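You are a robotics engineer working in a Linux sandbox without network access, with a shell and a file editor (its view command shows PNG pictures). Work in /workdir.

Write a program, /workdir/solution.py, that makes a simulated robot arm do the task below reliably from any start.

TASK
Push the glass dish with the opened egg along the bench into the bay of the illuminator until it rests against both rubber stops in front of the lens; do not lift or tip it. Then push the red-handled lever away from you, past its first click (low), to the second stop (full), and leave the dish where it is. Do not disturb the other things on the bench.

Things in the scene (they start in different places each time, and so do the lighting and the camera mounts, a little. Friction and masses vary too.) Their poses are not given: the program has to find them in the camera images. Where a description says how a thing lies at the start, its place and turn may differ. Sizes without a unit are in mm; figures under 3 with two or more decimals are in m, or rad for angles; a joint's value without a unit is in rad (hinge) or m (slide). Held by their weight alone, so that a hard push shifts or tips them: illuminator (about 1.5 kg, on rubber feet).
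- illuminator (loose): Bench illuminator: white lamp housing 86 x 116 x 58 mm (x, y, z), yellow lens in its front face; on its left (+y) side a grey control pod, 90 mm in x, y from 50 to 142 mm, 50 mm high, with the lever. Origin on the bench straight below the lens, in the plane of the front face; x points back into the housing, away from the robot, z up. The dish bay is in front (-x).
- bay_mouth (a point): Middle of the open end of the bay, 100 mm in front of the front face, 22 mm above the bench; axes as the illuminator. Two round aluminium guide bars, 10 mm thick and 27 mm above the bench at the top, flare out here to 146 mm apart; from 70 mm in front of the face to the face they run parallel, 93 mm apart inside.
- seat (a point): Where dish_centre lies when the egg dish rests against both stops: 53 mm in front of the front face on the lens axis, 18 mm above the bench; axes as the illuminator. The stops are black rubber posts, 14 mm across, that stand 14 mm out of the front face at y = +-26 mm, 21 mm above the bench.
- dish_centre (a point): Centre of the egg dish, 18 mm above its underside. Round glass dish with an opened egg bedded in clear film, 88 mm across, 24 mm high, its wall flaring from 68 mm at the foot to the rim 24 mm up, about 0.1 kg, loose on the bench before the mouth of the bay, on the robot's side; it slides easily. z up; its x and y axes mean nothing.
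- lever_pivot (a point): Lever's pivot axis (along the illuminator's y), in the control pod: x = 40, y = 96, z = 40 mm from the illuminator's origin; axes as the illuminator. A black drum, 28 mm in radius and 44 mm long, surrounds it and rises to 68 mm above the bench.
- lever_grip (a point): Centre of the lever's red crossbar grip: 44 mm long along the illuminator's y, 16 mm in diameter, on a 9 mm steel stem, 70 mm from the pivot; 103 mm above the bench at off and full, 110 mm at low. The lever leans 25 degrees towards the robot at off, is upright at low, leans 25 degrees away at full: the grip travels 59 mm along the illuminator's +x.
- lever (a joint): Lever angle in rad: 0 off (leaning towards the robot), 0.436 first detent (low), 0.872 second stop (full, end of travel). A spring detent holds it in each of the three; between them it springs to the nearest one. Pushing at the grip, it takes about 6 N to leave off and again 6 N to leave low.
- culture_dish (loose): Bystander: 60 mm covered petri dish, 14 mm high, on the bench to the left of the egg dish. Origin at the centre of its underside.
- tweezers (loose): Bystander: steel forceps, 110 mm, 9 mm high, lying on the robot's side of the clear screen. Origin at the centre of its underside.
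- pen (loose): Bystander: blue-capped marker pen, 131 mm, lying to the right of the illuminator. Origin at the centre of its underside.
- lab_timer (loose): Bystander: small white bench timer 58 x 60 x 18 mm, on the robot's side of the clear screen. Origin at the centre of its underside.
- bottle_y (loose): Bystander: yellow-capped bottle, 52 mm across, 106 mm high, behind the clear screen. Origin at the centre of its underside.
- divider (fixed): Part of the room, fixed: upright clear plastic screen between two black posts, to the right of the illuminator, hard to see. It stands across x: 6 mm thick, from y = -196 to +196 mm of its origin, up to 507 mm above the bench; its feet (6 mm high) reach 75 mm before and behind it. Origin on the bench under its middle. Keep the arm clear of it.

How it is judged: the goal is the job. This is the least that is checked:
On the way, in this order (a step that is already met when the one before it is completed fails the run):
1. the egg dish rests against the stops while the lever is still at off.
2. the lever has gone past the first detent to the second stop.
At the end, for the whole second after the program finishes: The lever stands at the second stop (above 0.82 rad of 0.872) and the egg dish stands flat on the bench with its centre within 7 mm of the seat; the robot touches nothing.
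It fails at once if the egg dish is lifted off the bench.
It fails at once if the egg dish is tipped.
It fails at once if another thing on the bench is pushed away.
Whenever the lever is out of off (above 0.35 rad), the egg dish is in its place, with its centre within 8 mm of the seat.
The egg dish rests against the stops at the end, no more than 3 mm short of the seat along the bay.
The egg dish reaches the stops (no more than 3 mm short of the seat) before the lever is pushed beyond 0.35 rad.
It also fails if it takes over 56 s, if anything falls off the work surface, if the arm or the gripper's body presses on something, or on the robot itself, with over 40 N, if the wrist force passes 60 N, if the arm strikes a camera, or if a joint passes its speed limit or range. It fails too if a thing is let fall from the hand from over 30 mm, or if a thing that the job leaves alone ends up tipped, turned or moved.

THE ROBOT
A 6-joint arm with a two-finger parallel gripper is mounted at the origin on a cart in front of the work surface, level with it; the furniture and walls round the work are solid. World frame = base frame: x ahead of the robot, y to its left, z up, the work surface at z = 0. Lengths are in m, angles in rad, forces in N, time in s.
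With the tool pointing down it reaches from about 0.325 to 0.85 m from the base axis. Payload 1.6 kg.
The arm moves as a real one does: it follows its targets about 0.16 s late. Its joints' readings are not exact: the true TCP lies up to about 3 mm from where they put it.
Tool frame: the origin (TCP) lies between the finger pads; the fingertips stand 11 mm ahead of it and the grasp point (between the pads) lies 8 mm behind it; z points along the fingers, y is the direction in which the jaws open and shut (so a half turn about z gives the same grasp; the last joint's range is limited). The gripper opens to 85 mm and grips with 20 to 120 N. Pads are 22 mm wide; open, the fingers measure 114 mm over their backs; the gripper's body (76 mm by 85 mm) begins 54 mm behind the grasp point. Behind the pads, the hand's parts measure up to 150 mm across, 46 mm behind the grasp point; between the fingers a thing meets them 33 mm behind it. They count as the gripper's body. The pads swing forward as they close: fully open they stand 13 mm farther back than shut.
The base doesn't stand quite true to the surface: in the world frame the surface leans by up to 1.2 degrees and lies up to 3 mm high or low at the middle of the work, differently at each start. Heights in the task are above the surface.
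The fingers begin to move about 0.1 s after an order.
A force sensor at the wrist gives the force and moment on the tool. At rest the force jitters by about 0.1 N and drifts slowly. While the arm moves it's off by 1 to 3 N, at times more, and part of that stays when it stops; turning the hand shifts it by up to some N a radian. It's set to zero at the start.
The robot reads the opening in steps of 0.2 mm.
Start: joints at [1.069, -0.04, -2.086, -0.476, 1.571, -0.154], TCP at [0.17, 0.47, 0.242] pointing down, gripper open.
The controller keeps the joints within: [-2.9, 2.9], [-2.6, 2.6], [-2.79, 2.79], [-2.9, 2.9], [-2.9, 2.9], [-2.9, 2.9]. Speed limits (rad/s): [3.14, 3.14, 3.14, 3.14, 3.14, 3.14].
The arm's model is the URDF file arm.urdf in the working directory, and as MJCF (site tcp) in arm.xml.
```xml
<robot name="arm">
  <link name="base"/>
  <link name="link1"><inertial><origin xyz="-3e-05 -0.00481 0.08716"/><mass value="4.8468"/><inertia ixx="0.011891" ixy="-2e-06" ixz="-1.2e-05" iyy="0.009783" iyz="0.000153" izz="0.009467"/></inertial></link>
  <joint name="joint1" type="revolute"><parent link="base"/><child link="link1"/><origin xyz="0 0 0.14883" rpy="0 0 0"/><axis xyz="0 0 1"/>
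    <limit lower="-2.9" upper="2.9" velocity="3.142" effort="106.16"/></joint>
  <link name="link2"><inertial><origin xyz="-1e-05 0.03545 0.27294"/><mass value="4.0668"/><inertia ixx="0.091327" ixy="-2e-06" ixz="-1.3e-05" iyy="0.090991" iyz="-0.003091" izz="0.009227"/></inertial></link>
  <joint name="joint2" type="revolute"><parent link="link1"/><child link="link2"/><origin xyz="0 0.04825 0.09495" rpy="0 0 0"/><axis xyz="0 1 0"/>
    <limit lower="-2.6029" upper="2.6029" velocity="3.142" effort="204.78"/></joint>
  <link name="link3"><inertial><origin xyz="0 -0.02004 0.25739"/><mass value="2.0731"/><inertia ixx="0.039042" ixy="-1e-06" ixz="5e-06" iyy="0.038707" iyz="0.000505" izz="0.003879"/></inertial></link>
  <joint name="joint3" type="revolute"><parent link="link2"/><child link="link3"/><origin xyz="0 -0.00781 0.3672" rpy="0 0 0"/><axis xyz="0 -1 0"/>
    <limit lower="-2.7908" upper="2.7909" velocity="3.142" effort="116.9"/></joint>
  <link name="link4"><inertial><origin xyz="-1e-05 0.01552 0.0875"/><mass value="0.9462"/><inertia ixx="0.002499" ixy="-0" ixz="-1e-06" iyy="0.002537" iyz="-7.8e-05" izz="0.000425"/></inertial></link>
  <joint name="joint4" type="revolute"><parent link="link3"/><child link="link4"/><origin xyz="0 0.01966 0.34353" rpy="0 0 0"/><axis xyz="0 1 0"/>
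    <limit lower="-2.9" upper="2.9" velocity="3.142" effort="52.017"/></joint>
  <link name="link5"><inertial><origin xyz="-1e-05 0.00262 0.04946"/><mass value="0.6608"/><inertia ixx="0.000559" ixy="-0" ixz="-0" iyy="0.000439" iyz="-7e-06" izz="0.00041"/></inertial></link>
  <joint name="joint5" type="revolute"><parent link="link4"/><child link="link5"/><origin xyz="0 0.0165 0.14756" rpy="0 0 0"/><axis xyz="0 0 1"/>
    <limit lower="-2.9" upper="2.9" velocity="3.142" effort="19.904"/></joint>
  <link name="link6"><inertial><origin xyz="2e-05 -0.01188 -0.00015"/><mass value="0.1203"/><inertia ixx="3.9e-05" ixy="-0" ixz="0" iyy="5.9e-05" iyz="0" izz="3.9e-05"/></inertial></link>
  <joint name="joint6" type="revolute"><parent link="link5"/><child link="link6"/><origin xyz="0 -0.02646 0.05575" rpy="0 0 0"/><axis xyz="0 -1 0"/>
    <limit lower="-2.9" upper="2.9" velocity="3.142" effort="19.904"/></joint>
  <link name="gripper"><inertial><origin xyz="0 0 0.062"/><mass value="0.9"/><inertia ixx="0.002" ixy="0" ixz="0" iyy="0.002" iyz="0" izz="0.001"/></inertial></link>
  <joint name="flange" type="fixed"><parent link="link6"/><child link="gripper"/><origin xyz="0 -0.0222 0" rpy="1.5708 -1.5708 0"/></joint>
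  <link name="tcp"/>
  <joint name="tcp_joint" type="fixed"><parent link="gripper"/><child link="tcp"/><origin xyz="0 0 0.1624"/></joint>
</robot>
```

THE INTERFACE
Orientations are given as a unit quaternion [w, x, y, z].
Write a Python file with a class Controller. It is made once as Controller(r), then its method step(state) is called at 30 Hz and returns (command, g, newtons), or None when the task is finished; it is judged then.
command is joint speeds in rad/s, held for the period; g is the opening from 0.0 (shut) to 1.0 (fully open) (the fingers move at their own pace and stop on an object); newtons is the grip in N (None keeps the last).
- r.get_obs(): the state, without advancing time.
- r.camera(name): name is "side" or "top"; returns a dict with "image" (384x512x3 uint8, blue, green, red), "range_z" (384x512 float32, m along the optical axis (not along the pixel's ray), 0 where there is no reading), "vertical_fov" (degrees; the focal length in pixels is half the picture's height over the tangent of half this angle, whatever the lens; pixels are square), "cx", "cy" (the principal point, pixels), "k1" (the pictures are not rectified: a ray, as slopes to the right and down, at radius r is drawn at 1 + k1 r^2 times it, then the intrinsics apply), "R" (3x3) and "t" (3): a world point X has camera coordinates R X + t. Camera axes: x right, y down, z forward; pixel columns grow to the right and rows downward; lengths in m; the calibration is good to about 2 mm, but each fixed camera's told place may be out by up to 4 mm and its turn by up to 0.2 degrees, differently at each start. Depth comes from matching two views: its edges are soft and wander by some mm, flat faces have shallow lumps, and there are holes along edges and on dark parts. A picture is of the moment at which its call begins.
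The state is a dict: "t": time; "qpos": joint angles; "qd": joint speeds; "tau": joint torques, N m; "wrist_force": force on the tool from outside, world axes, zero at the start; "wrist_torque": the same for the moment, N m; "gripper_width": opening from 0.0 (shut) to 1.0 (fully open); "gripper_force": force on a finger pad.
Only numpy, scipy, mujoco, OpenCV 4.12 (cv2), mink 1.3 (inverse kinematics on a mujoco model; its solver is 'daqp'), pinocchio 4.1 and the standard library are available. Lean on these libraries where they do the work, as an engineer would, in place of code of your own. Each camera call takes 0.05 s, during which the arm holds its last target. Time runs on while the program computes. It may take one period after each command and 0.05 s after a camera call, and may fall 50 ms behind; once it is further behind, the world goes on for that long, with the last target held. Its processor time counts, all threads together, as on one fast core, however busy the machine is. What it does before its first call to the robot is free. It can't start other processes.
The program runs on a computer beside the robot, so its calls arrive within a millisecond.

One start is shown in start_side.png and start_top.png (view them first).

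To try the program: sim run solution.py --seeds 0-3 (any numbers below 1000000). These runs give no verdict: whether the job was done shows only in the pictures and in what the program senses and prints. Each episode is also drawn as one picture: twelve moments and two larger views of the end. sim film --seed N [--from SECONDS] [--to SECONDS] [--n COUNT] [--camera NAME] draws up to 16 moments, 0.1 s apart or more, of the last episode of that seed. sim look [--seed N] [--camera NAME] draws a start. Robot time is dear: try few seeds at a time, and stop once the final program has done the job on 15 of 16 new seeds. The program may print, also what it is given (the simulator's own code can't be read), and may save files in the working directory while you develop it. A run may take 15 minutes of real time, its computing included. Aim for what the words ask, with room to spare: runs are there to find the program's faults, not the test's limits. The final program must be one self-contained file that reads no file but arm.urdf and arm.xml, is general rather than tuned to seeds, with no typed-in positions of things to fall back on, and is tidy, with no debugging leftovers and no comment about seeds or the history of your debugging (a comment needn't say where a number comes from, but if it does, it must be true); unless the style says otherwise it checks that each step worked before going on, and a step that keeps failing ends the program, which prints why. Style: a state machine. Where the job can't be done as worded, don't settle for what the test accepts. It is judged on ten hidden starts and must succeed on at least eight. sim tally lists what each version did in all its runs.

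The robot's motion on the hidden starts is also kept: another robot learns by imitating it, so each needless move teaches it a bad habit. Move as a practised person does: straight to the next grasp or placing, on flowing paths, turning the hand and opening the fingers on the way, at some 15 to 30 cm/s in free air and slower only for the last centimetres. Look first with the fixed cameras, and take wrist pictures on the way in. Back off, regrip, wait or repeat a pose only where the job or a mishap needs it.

View /workdir/start_side.png

View /workdir/start_top.png

```bash
cd /workdir; ls -la; cat arm.xml; sim --help; nproc
```

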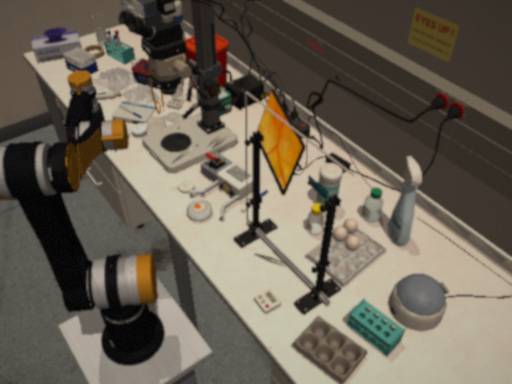

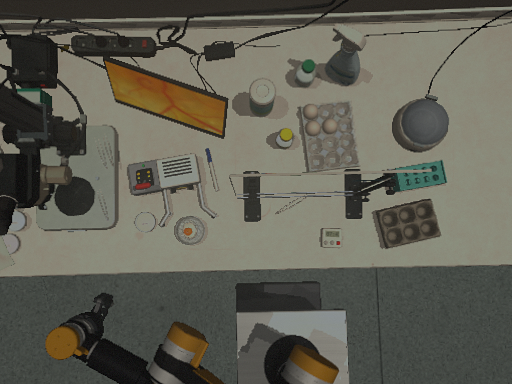

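```text
total 588
drwxr-xr-x  3 agent agent   4096 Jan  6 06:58 .
drwxr-xr-x 23 root  root    4096 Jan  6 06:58 ..
-rw-r--r--  1 agent agent   3058 Jan  1  1970 arm.urdf
-rw-r--r--  1 agent agent   2099 Jan  1  1970 arm.xml
drwxr-xr-x  2 agent agent   4096 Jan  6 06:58 pics
-rw-r--r--  1 agent agent 289136 Jan  1  1970 start_side.png
-rw-r--r--  1 agent agent 288307 Jan  1  1970 start_top.png
<mujoco model="arm">
  <compiler angle="radian" eulerseq="XYZ"/>
  <worldbody>
    <body name="link1" pos="0 0 0.14883" euler="0 0 0">
      <joint name="joint1" axis="0 0 1" range="-2.9 2.9" armature="0.575"/>
      <inertial pos="-3e-05 -0.00481 0.08716" mass="4.8468" fullinertia="0.011891 0.009783 0.009467 -2e-06 -1.2e-05 0.000153"/>
      <body name="link2" pos="0 0.04825 0.09495" euler="0 0 0">
        <joint name="joint2" axis="0 1 0" range="-2.6029 2.6029" armature="0.982"/>
        <inertial pos="-1e-05 0.03545 0.27294" mass="4.0668" fullinertia="0.091327 0.090991 0.009227 -2e-06 -1.3e-05 -0.003091"/>
        <body name="link3" pos="0 -0.00781 0.3672" euler="0 0 0">
          <joint name="joint3" axis="0 -1 0" range="-2.7908 2.7909" armature="0.412"/>
          <inertial pos="0 -0.02004 0.25739" mass="2.0731" fullinertia="0.039042 0.038707 0.003879 -1e-06 5e-06 0.000505"/>
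          <body name="link4" pos="0 0.01966 0.34353" euler="0 0 0">
            <joint name="joint4" axis="0 1 0" range="-2.9 2.9" armature="0.0703"/>
            <inertial pos="-1e-05 0.01552 0.0875" mass="0.9462" fullinertia="0.002499 0.002537 0.000425 -0 -1e-06 -7.8e-05"/>
            <body name="link5" pos="0 0.0165 0.14756" euler="0 0 0">
              <joint name="joint5" axis="0 0 1" range="-2.9 2.9" armature="0.0204"/>
              <inertial pos="-1e-05 0.00262 0.04946" mass="0.6608" fullinertia="0.000559 0.000439 0.00041 -0 -0 -7e-06"/>
              <body name="link6" pos="0 -0.02646 0.05575" euler="0 0 0">
                <joint name="joint6" axis="0 -1 0" range="-2.9 2.9" armature="0.0141"/>
                <inertial pos="2e-05 -0.01188 -0.00015" mass="0.1203" fullinertia="3.9e-05 5.9e-05 3.9e-05 -0 0 0"/>
                <body name="gripper" pos="0 -0.0222 0" euler="1.5708 -1.5708 0">
                  <inertial pos="0 0 0.062" mass="0.9" diaginertia="0.002 0.002 0.001"/>
                  <site name="tcp" pos="0 0 0.1624"/>
                </body>
              </body>
            </body>
          </body>
        </body>
      </body>
    </body>
  </worldbody>
</mujoco>usage: sim [-h] {run,look,film,tally} ...

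positional arguments:
  {run,look,film,tally}

options:
  -h, --help            show this help message and exit
4
```

```bash
cd /workdir; sim run --help; sim look --help; sim film --help; ls pics; mkdir -p dev data
cat > dev/probe.py <<'E'
import numpy as np, pickle, time, os
class Controller:
    def __init__(s,r):
        s.r=r
    def step(s,st):
        d={n:s.r.camera(n) for n in('top','side')}
        d['top2']=s.r.camera('top'); d['st']=st
        f='data/p_%d.pkl'%int(time.time()*1000)
        pickle.dump(d,open(f,'wb')); print(f, st)
        for n in('top','side'): print({k:v for k,v in d[n].items() if k not in('image','range_z')})
        return None
E
sim run dev/probe.py --seeds 0-3; ls data pics
```

```text
usage: sim run [-h] [--seeds SEEDS] [--film] program

positional arguments:
  program

options:
  -h, --help     show this help message and exit
  --seeds SEEDS
  --film
usage: sim look [-h] [--seed SEED] [--camera CAMERA]

options:
  -h, --help       show this help message and exit
  --seed SEED
  --camera CAMERA
usage: sim film [-h] [--seed SEED] [--from START] [--to STOP] [--n N]
                [--camera CAMERA]

options:
  -h, --help       show this help message and exit
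  --seed SEED
  --from START
  --to STOP
  --n N
  --camera CAMERA
seed 0: ran (1.45 s)
  peaks (forces smoothed over 0.04 s; joint_speed as a share of its limit): {'wrist_N': 0.01, 'joint_speed': 0.0}
  printed:
    data/p_1799218744252.pkl {'t': 0.0, 'qpos': array([ 1.06978821, -0.03977688, -2.0863547 , -0.47341297,  1.57074202,
           -0.15381036]), 'qd': array([ 0.00104525, -0.00073945, -0.00193813, -0.00110814, -0.00160477,
           -0.00034187]), 'tau': array([-3.01405521e-02, -2.00258284e+01,  1.96218328e+01, -4.30410401e+00,
           -7.84373273e-03,  5.56426270e-03]), 'wrist_force': array([0., 0., 0.]), 'wrist_torque': array([-2.77938275e-05, -3.91068032e-04,  2.36561120e-04]), 'gripper_force': 0.0, 'gripper_width': 0.9988992974238876}
    {'vertical_fov': 42.185000336441064, 'cx': 246.65918260611087, 'cy': 193.45057821227104, 'k1': 0.05570735932180346, 'R': array([[ 0.00409738, -0.99994783, -0.00935628],
           [-0.99683253, -0.00334113, -0.07945901],
           [ 0.0794236 ,  0.00965222, -0.99679422]]), 't': array([0.1473332 , 0.51016082, 1.44043474])}
    {'vertical_fov': 41.37106361318478, 'cx': 256.8678800345596, 'cy': 204.84879706946774, 'k1': 0.015855511922546747, 'R': array([[ 0.7983047 , -0.60179645, -0.02346562],
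           [-0.44003567, -0.55623487, -0.70496196],
           [ 0.41119121,  0.57310016, -0.70885682]]), 't': array([-0.31350314,  0.34588027,  1.36497461])}
seed 1: ran (1.45 s)
  peaks (forces smoothed over 0.04 s; joint_speed as a share of its limit): {'wrist_N': 0.01, 'joint_speed': 0.0}
  printed:
    data/p_1799218744001.pkl {'t': 0.0, 'qpos': array([ 1.07036454, -0.03977317, -2.08636179, -0.47339635,  1.57256339,
           -0.15379738]), 'qd': array([-3.43933986e-04,  2.89058735e-04, -1.53408330e-03, -5.05605121e-05,
            2.08326811e-03,  1.71904294e-03]), 'tau': array([-2.58033567e-01, -1.96244755e+01,  1.97770094e+01, -4.31068566e+00,
           -2.29356240e-02,  1.29313135e-02]), 'wrist_force': array([0., 0., 0.]), 'wrist_torque': array([0.0045327 , 0.00302163, 0.00170797]), 'gripper_force': 0.0, 'gripper_width': 0.9988992974238876}
    {'vertical_fov': 42.185000336441064, 'cx': 246.65918260611087, 'cy': 193.45057821227104, 'k1': 0.05570735932180346, 'R': array([[-0.01924751, -0.99978515,  0.00769366],
           [-0.99902133,  0.01892517, -0.0399777 ],
           [ 0.03982351, -0.0084556 , -0.99917095]]), 't': array([0.13845537, 0.47547029, 1.45658243])}
    {'vertical_fov': 41.37106361318478, 'cx': 256.8678800345596, 'cy': 204.84879706946774, 'k1': 0.015855511922546747, 'R': array([[ 0.80652536, -0.59086985, -0.01973987],
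           [-0.44841863, -0.58964049, -0.67174759],
           [ 0.38527597,  0.55063319, -0.74051706]]), 't': array([-0.32590105,  0.33500906,  1.38657672])}
seed 2: ran (1.45 s)
  peaks (forces smoothed over 0.04 s; joint_speed as a share of its limit): {'wrist_N': 0.01, 'joint_speed': 0.0}
  printed:
    data/p_1799218744086.pkl {'t': 0.0, 'qpos': array([ 1.06930197, -0.03977218, -2.08635809, -0.47338607,  1.57085343,
           -0.15379349]), 'qd': array([-0.00074216, -0.00117598,  0.00117562,  0.00033015,  0.00136669,
           -0.00146206]), 'tau': array([ 2.52486743e-02, -2.01513735e+01,  1.95854994e+01, -4.29867498e+00,
           -4.49073809e-03, -1.00569248e-02]), 'wrist_force': array([0., 0., 0.]), 'wrist_torque': array([-6.95821009e-05,  6.58502407e-04,  4.96572353e-04]), 'gripper_force': 0.0, 'gripper_width': 0.9988992974238876}
    {'vertical_fov': 42.185000336441064, 'cx': 246.65918260611087, 'cy': 193.45057821227104, 'k1': 0.05570735932180346, 'R': array([[-0.02903579, -0.99940769, -0.01847153],
           [-0.99638758,  0.03041351, -0.07928941],
           [ 0.07980423,  0.01610257, -0.99668049]]), 't': array([0.15124255, 0.48847398, 1.46082758])}
    {'vertical_fov': 41.37106361318478, 'cx': 256.8678800345596, 'cy': 204.84879706946774, 'k1': 0.015855511922546747, 'R': array([[ 0.80990495, -0.58623114, -0.01967312],
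           [-0.42186612, -0.55886871, -0.71392909],
           [ 0.40753277,  0.58651412, -0.69994159]]), 't': array([-0.32064339,  0.36899786,  1.366317  ])}
seed 3: ran (1.45 s)
  peaks (forces smoothed over 0.04 s; joint_speed as a share of its limit): {'wrist_N': 0.01, 'joint_speed': 0.0}
  printed:
    data/p_1799218744137.pkl {'t': 0.0, 'qpos': array([ 1.06802633, -0.03977298, -2.08636298, -0.47340964,  1.56900579,
           -0.15380032]), 'qd': array([-9.30017662e-04,  8.95950178e-04, -1.77173164e-04,  1.02365036e-04,
            1.72305985e-05, -9.87499302e-04]), 'tau': array([ 3.17958486e-01, -2.01883242e+01,  1.95749459e+01, -4.28731819e+00,
            5.75697427e-02, -2.00466576e-03]), 'wrist_force': array([0., 0., 0.]), 'wrist_torque': array([-0.00356834,  0.0005589 ,  0.00272024]), 'gripper_force': 0.0, 'gripper_width': 0.9988992974238876}
    {'vertical_fov': 42.185000336441064, 'cx': 246.65918260611087, 'cy': 193.45057821227104, 'k1': 0.05570735932180346, 'R': array([[-0.01244143, -0.99987184, -0.01007537],
           [-0.9964272 ,  0.01323908, -0.08341202],
           [ 0.08353471,  0.00900161, -0.99646421]]), 't': array([0.14396076, 0.48693217, 1.45239921])}
    {'vertical_fov': 41.37106361318478, 'cx': 256.8678800345596, 'cy': 204.84879706946774, 'k1': 0.015855511922546747, 'R': array([[ 0.82156719, -0.56906877,  0.03446872],
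           [-0.38074539, -0.59267475, -0.70976728],
           [ 0.42433513,  0.5699977 , -0.70359244]]), 't': array([-0.33250615,  0.32471732,  1.36798249])}
4 run
data:
p_1799218744001.pkl
p_1799218744086.pkl
p_1799218744137.pkl
p_1799218744252.pkl

pics:
```

```bash
cd /workdir; cd data; mv p_1799218744252.pkl s0.pkl; mv p_1799218744001.pkl s1.pkl; mv p_1799218744086.pkl s2.pkl; mv p_1799218744137.pkl s3.pkl; cd ..
sed -i "s/print(f, st)/print(f)/; /for n in('top','side'): print/d" dev/probe.py
sim run dev/probe.py --seeds 4-15 > o.txt; python3 - <<'E'
import re,os
for s,f in re.findall(r'seed (\d+):.*?(data/p_\d+.pkl)',open('o.txt').read(),re.S): os.rename(f,f'data/s{s}.pkl')
E
rm o.txt; ls data
cat > dev/view.py <<'E'
import numpy as np,pickle,cv2
def proj(c,X):
    P=X@c['R'].T+c['t']; s=P[...,:2]/P[...,2:]; s=s*(1+c['k1']*(s**2).sum(-1,keepdims=True))
    f=192/np.tan(np.radians(c['vertical_fov']/2)); return s*f+[c['cx'],c['cy']]
ims=[];ims2=[]
for i in range(16):
    d=pickle.load(open(f'data/s{i}.pkl','rb'))
    for n,L in(('top',ims),('side',ims2)):
        c=d[n]; u,v=proj(c,np.array([.52,.38,.02])).astype(int)
        L.append(cv2.resize(c['image'][v-70:v+70,u-80:u+80],None,fx=3,fy=3,interpolation=cv2.INTER_CUBIC))
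for n,L in(('top',ims),('side',ims2)):
    cv2.imwrite(f'pics/all_{n}.png',np.vstack([np.hstack(L[4*k:4*k+4]) for k in range(4)]))
E
python3 dev/view.py
```

View /workdir/pics/all_top.png

View /workdir/pics/all_side.png

```text
s0.pkl
s1.pkl
s10.pkl
s11.pkl
s12.pkl
s13.pkl
s14.pkl
s15.pkl
s2.pkl
s3.pkl
s4.pkl
s5.pkl
s6.pkl
s7.pkl
s8.pkl
s9.pkl
```

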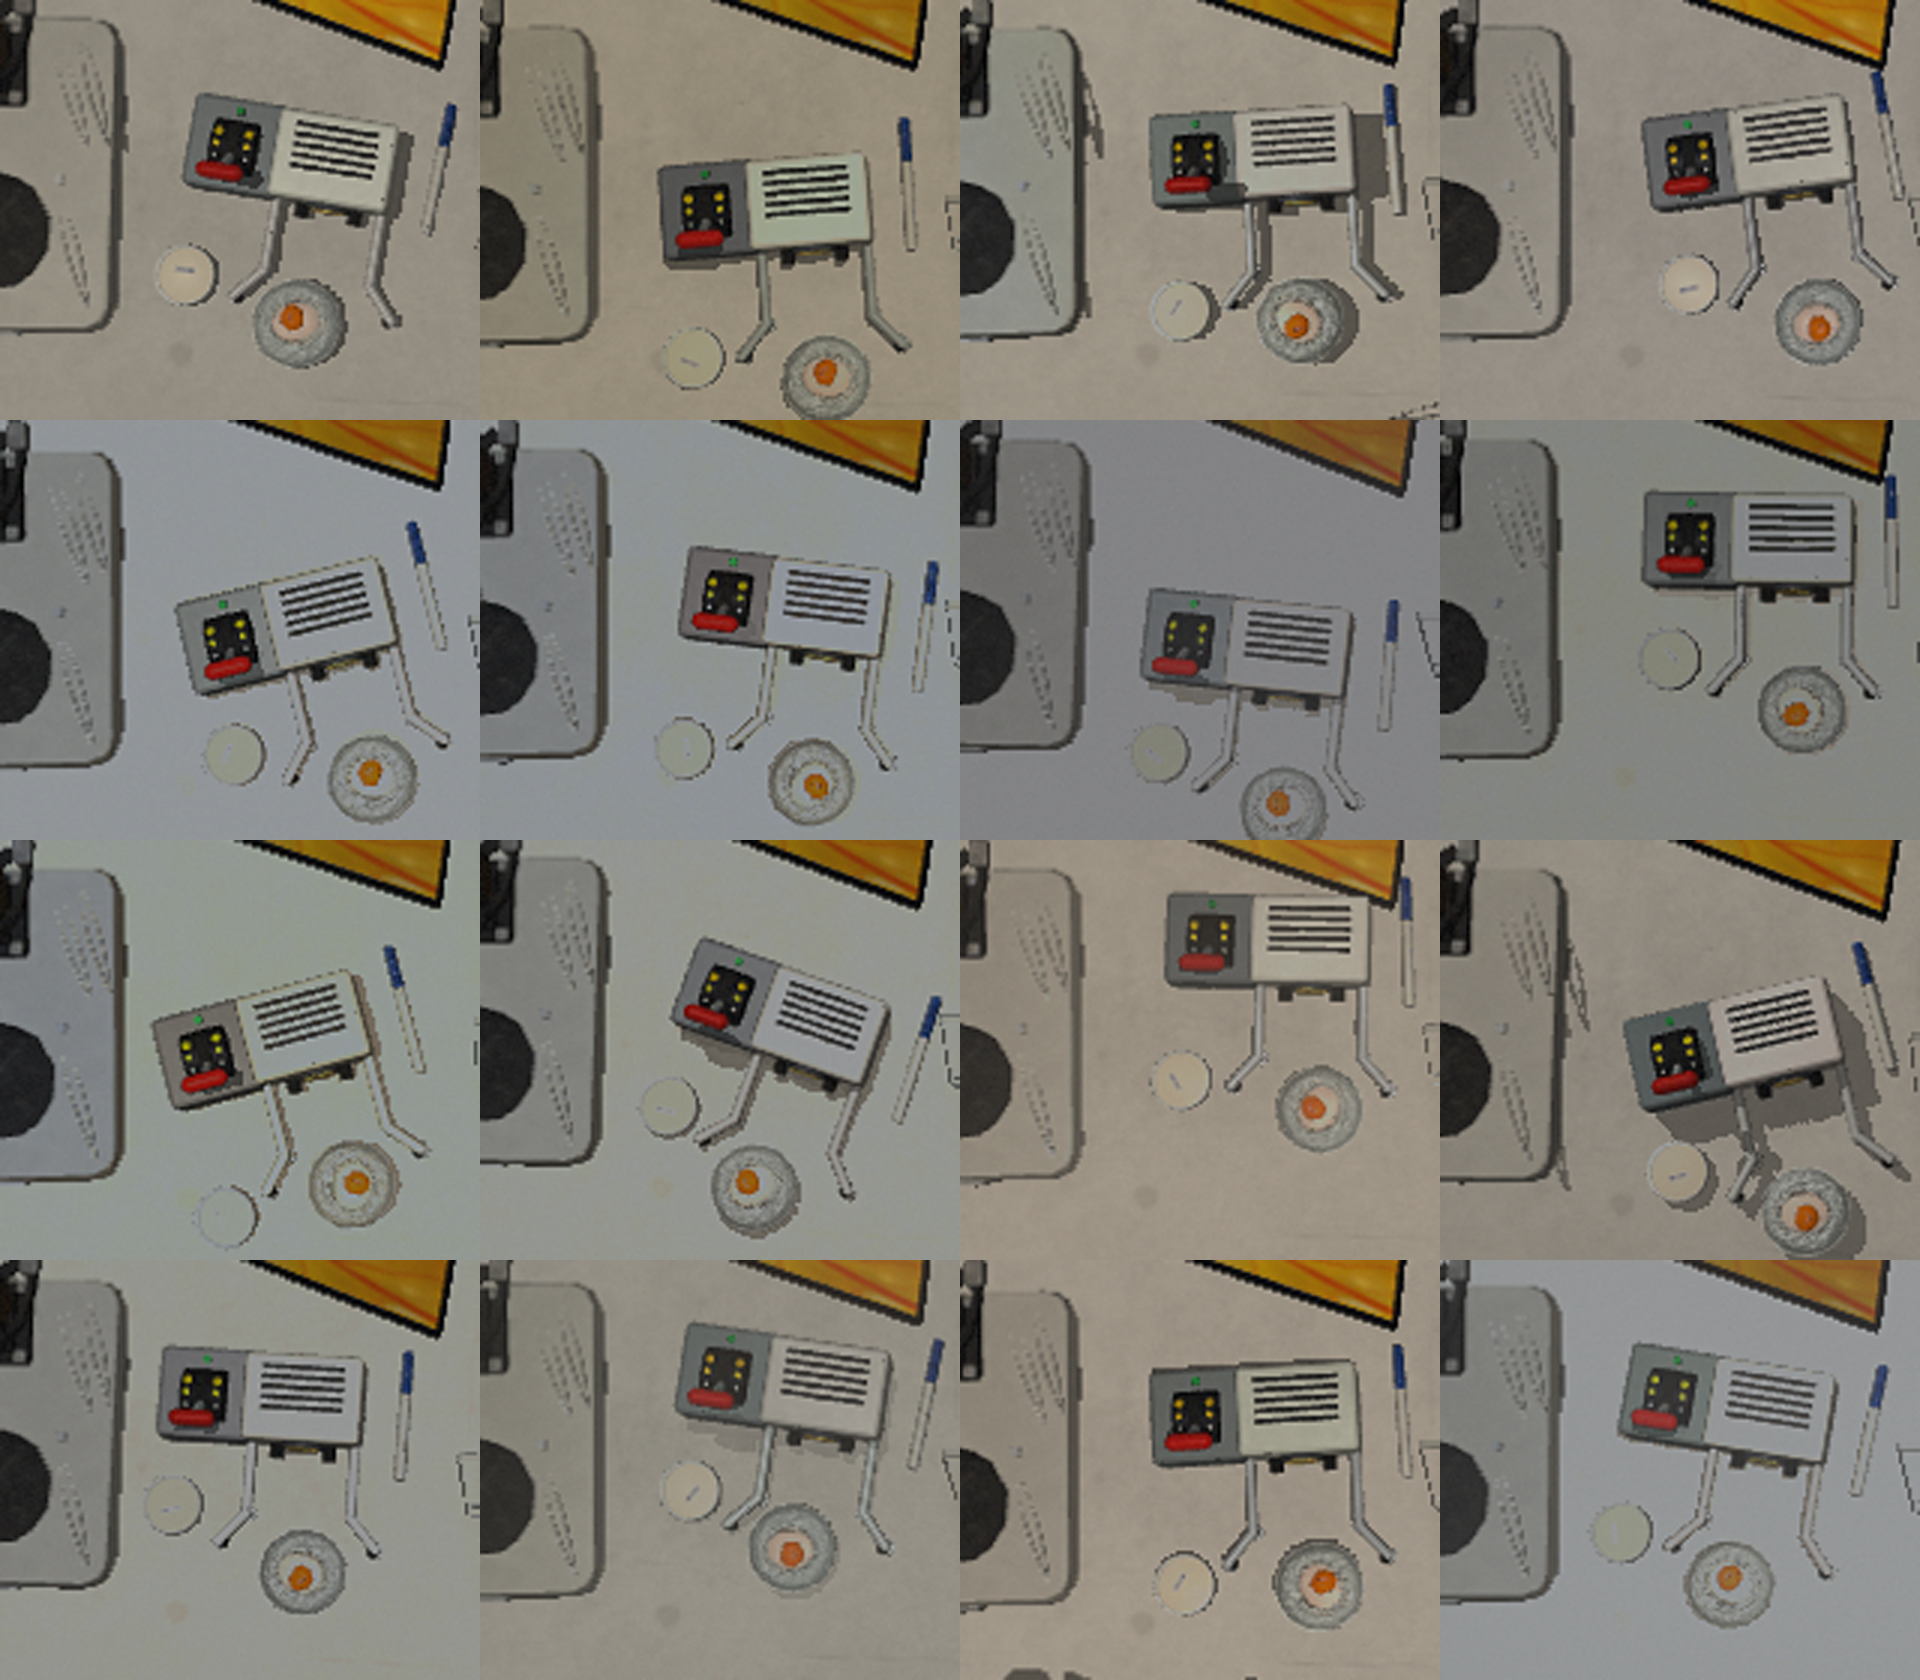

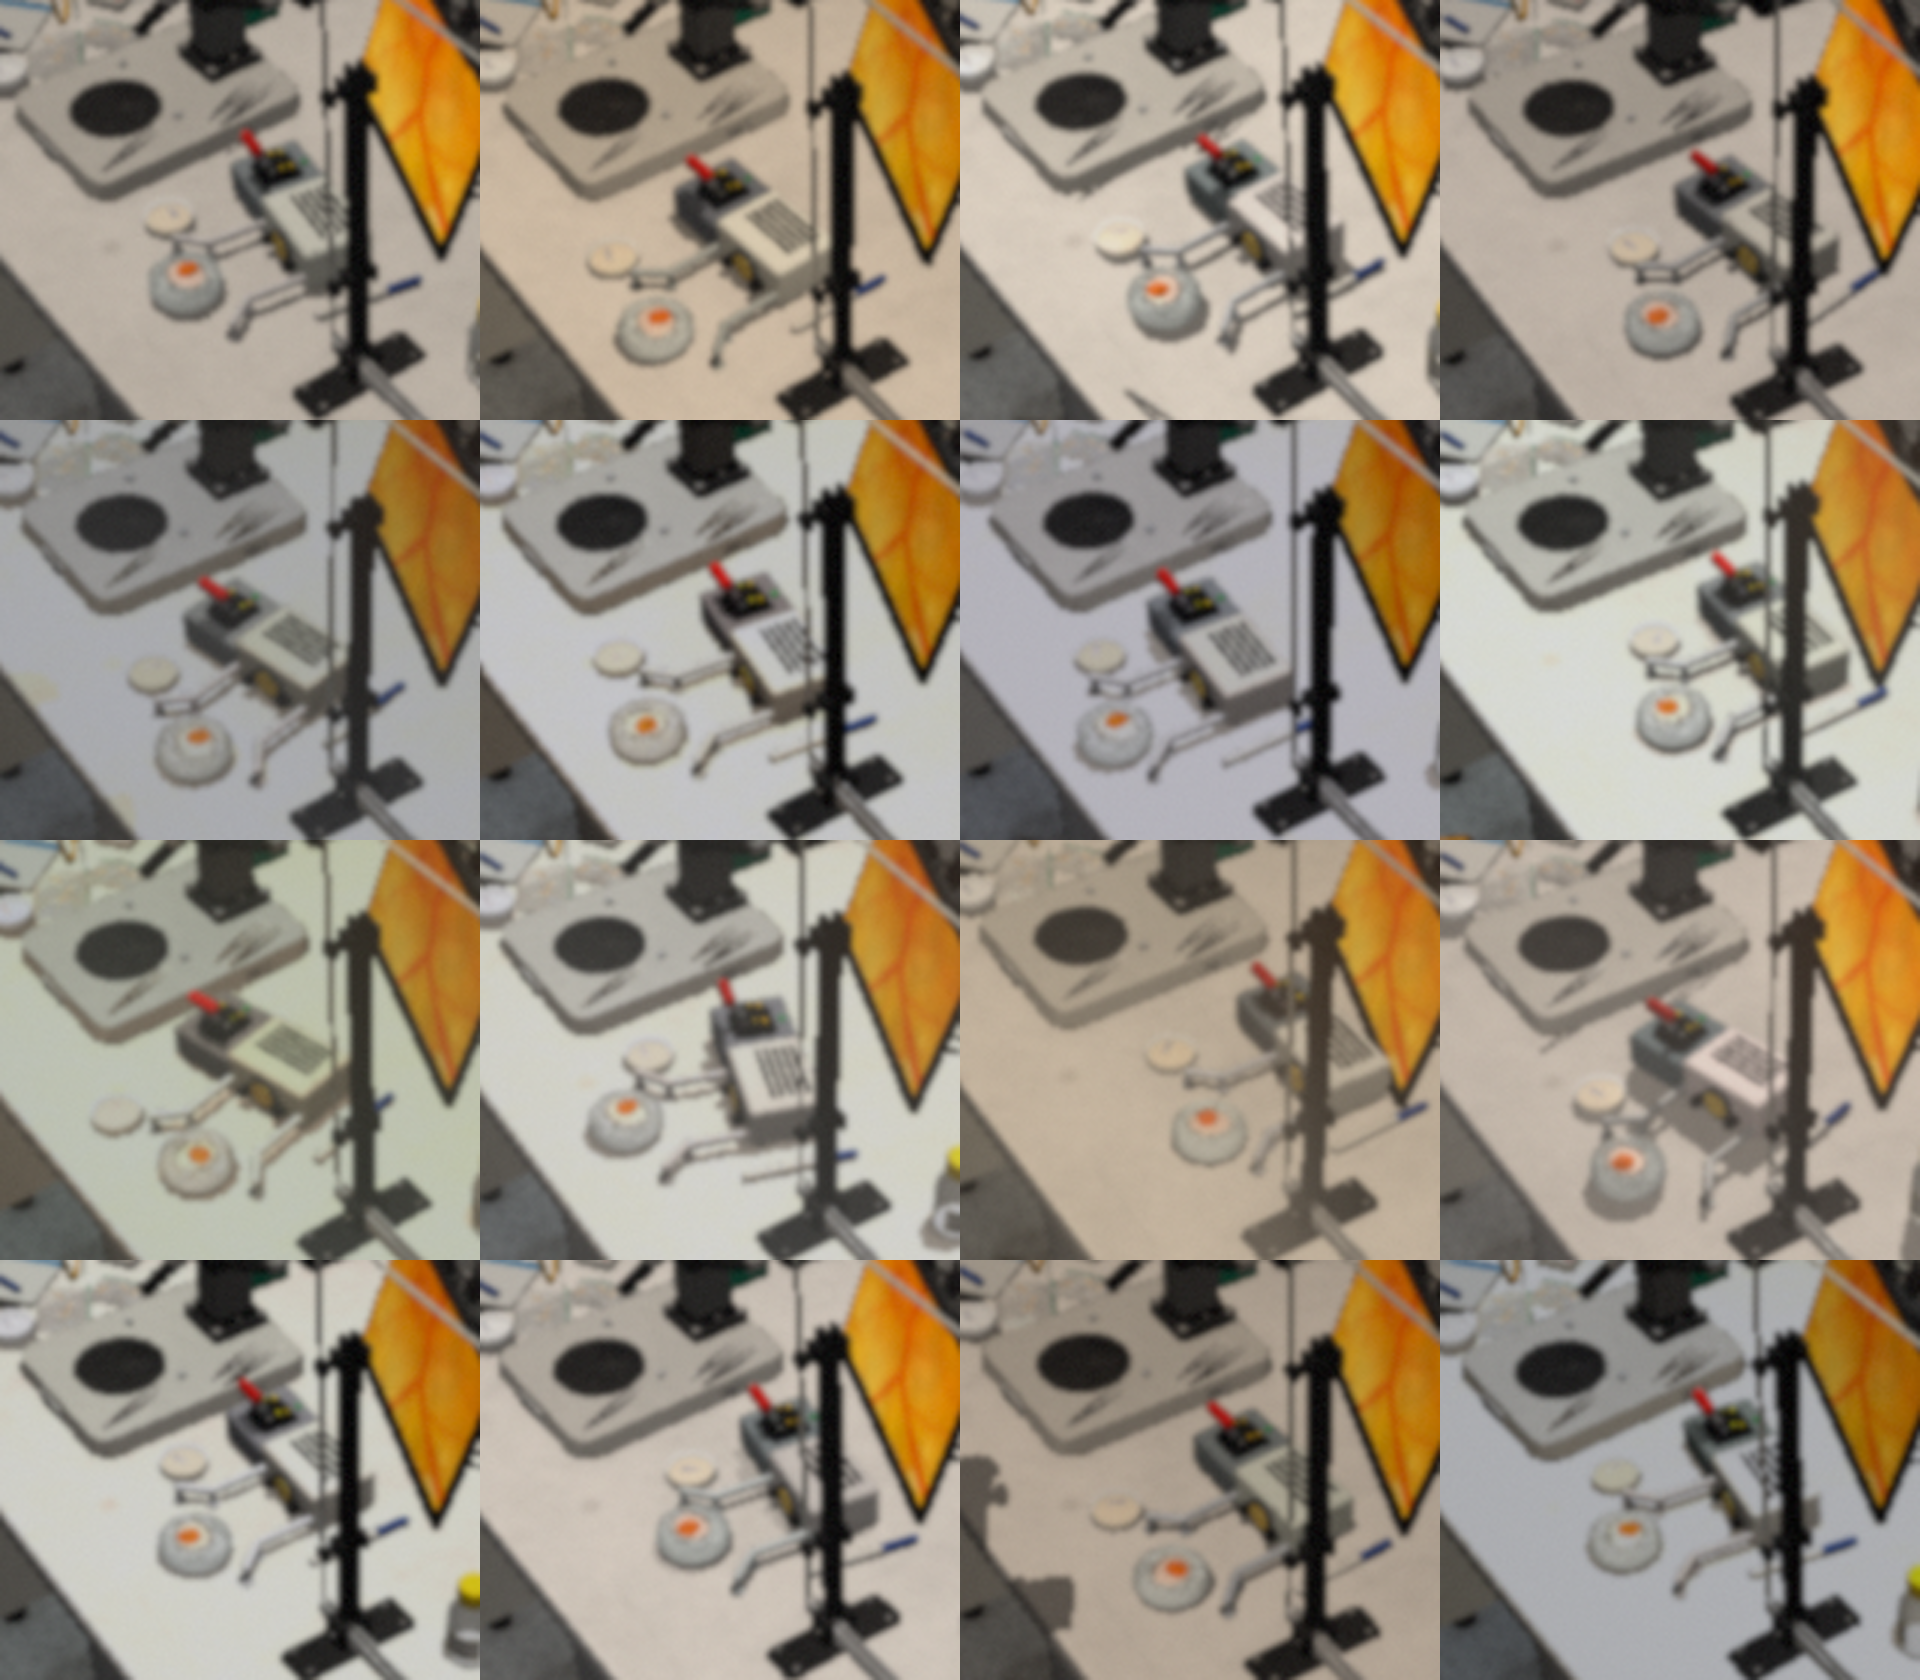

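```bash
cd /workdir; cat > dev/common.py <<'E'
import numpy as np,pickle,cv2
def load(i): return pickle.load(open(f'data/s{i}.pkl','rb'))
def proj(c,X):
    P=X@c['R'].T+c['t']; s=P[...,:2]/P[...,2:]; s=s*(1+c['k1']*(s**2).sum(-1,keepdims=True))
    f=192/np.tan(np.radians(c['vertical_fov']/2)); return s*f+[c['cx'],c['cy']]
def cloud(c):
    f=192/np.tan(np.radians(c['vertical_fov']/2))
    v,u=np.mgrid[:384,:512]; d=np.stack([u-c['cx'],v-c['cy']],-1)/f; s=d.copy()
    for _ in range(5): s=d/(1+c['k1']*(s**2).sum(-1,keepdims=True))
    P=np.concatenate([s,np.ones((384,512,1))],-1)*c['range_z'][...,None]
    X=(P-c['t'])@c['R']; X[c['range_z']==0]=np.nan; return X
E
cat > dev/v2.py <<'E'
from common import *
rows=[]
for i in (0,4,11):
    d=load(i); L=[]
    for n in('top','top2','side'):
        c=d[n]; X=cloud(c); u,v=proj(c,np.array([.50,.38,.02])).astype(int)
        h=cv2.applyColorMap(np.clip((np.nan_to_num(X[...,2])+.01)/.12*255,0,255).astype('u1'),cv2.COLORMAP_TURBO); h[c['range_z']==0]=0
        for im in ([c['image'],h] if n=='top' else [h]):
            L.append(cv2.resize(im[v-60:v+60,u-60:u+60],None,fx=4,fy=4,interpolation=cv2.INTER_NEAREST))
    rows.append(np.hstack(L))
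cv2.imwrite('pics/h.png',np.vstack(rows))
d=load(0);L=[]
for n in('top','side'):
    c=d[n]; X=cloud(c)
    h=cv2.applyColorMap(np.clip((np.nan_to_num(X[...,2])+.05)/.6*255,0,255).astype('u1'),cv2.COLORMAP_TURBO); h[c['range_z']==0]=0
    L.append(np.hstack([c['image'],h])); print(-c['R'].T@c['t'])
cv2.imwrite('pics/h2.png',cv2.resize(np.vstack(L),None,fx=1.8,fy=1.8))
E
python3 dev/v2.py; python3 -c "import matplotlib"
```

View /workdir/pics/h.png

View /workdir/pics/h2.png

```text
[0.3935367  0.13512663 1.47773239]
[-0.15879487 -0.77854158  1.20404746]
Traceback (most recent call last):
  File "<string>", line 1, in <module>
    import matplotlib
ModuleNotFoundError: No module named 'matplotlib'
```

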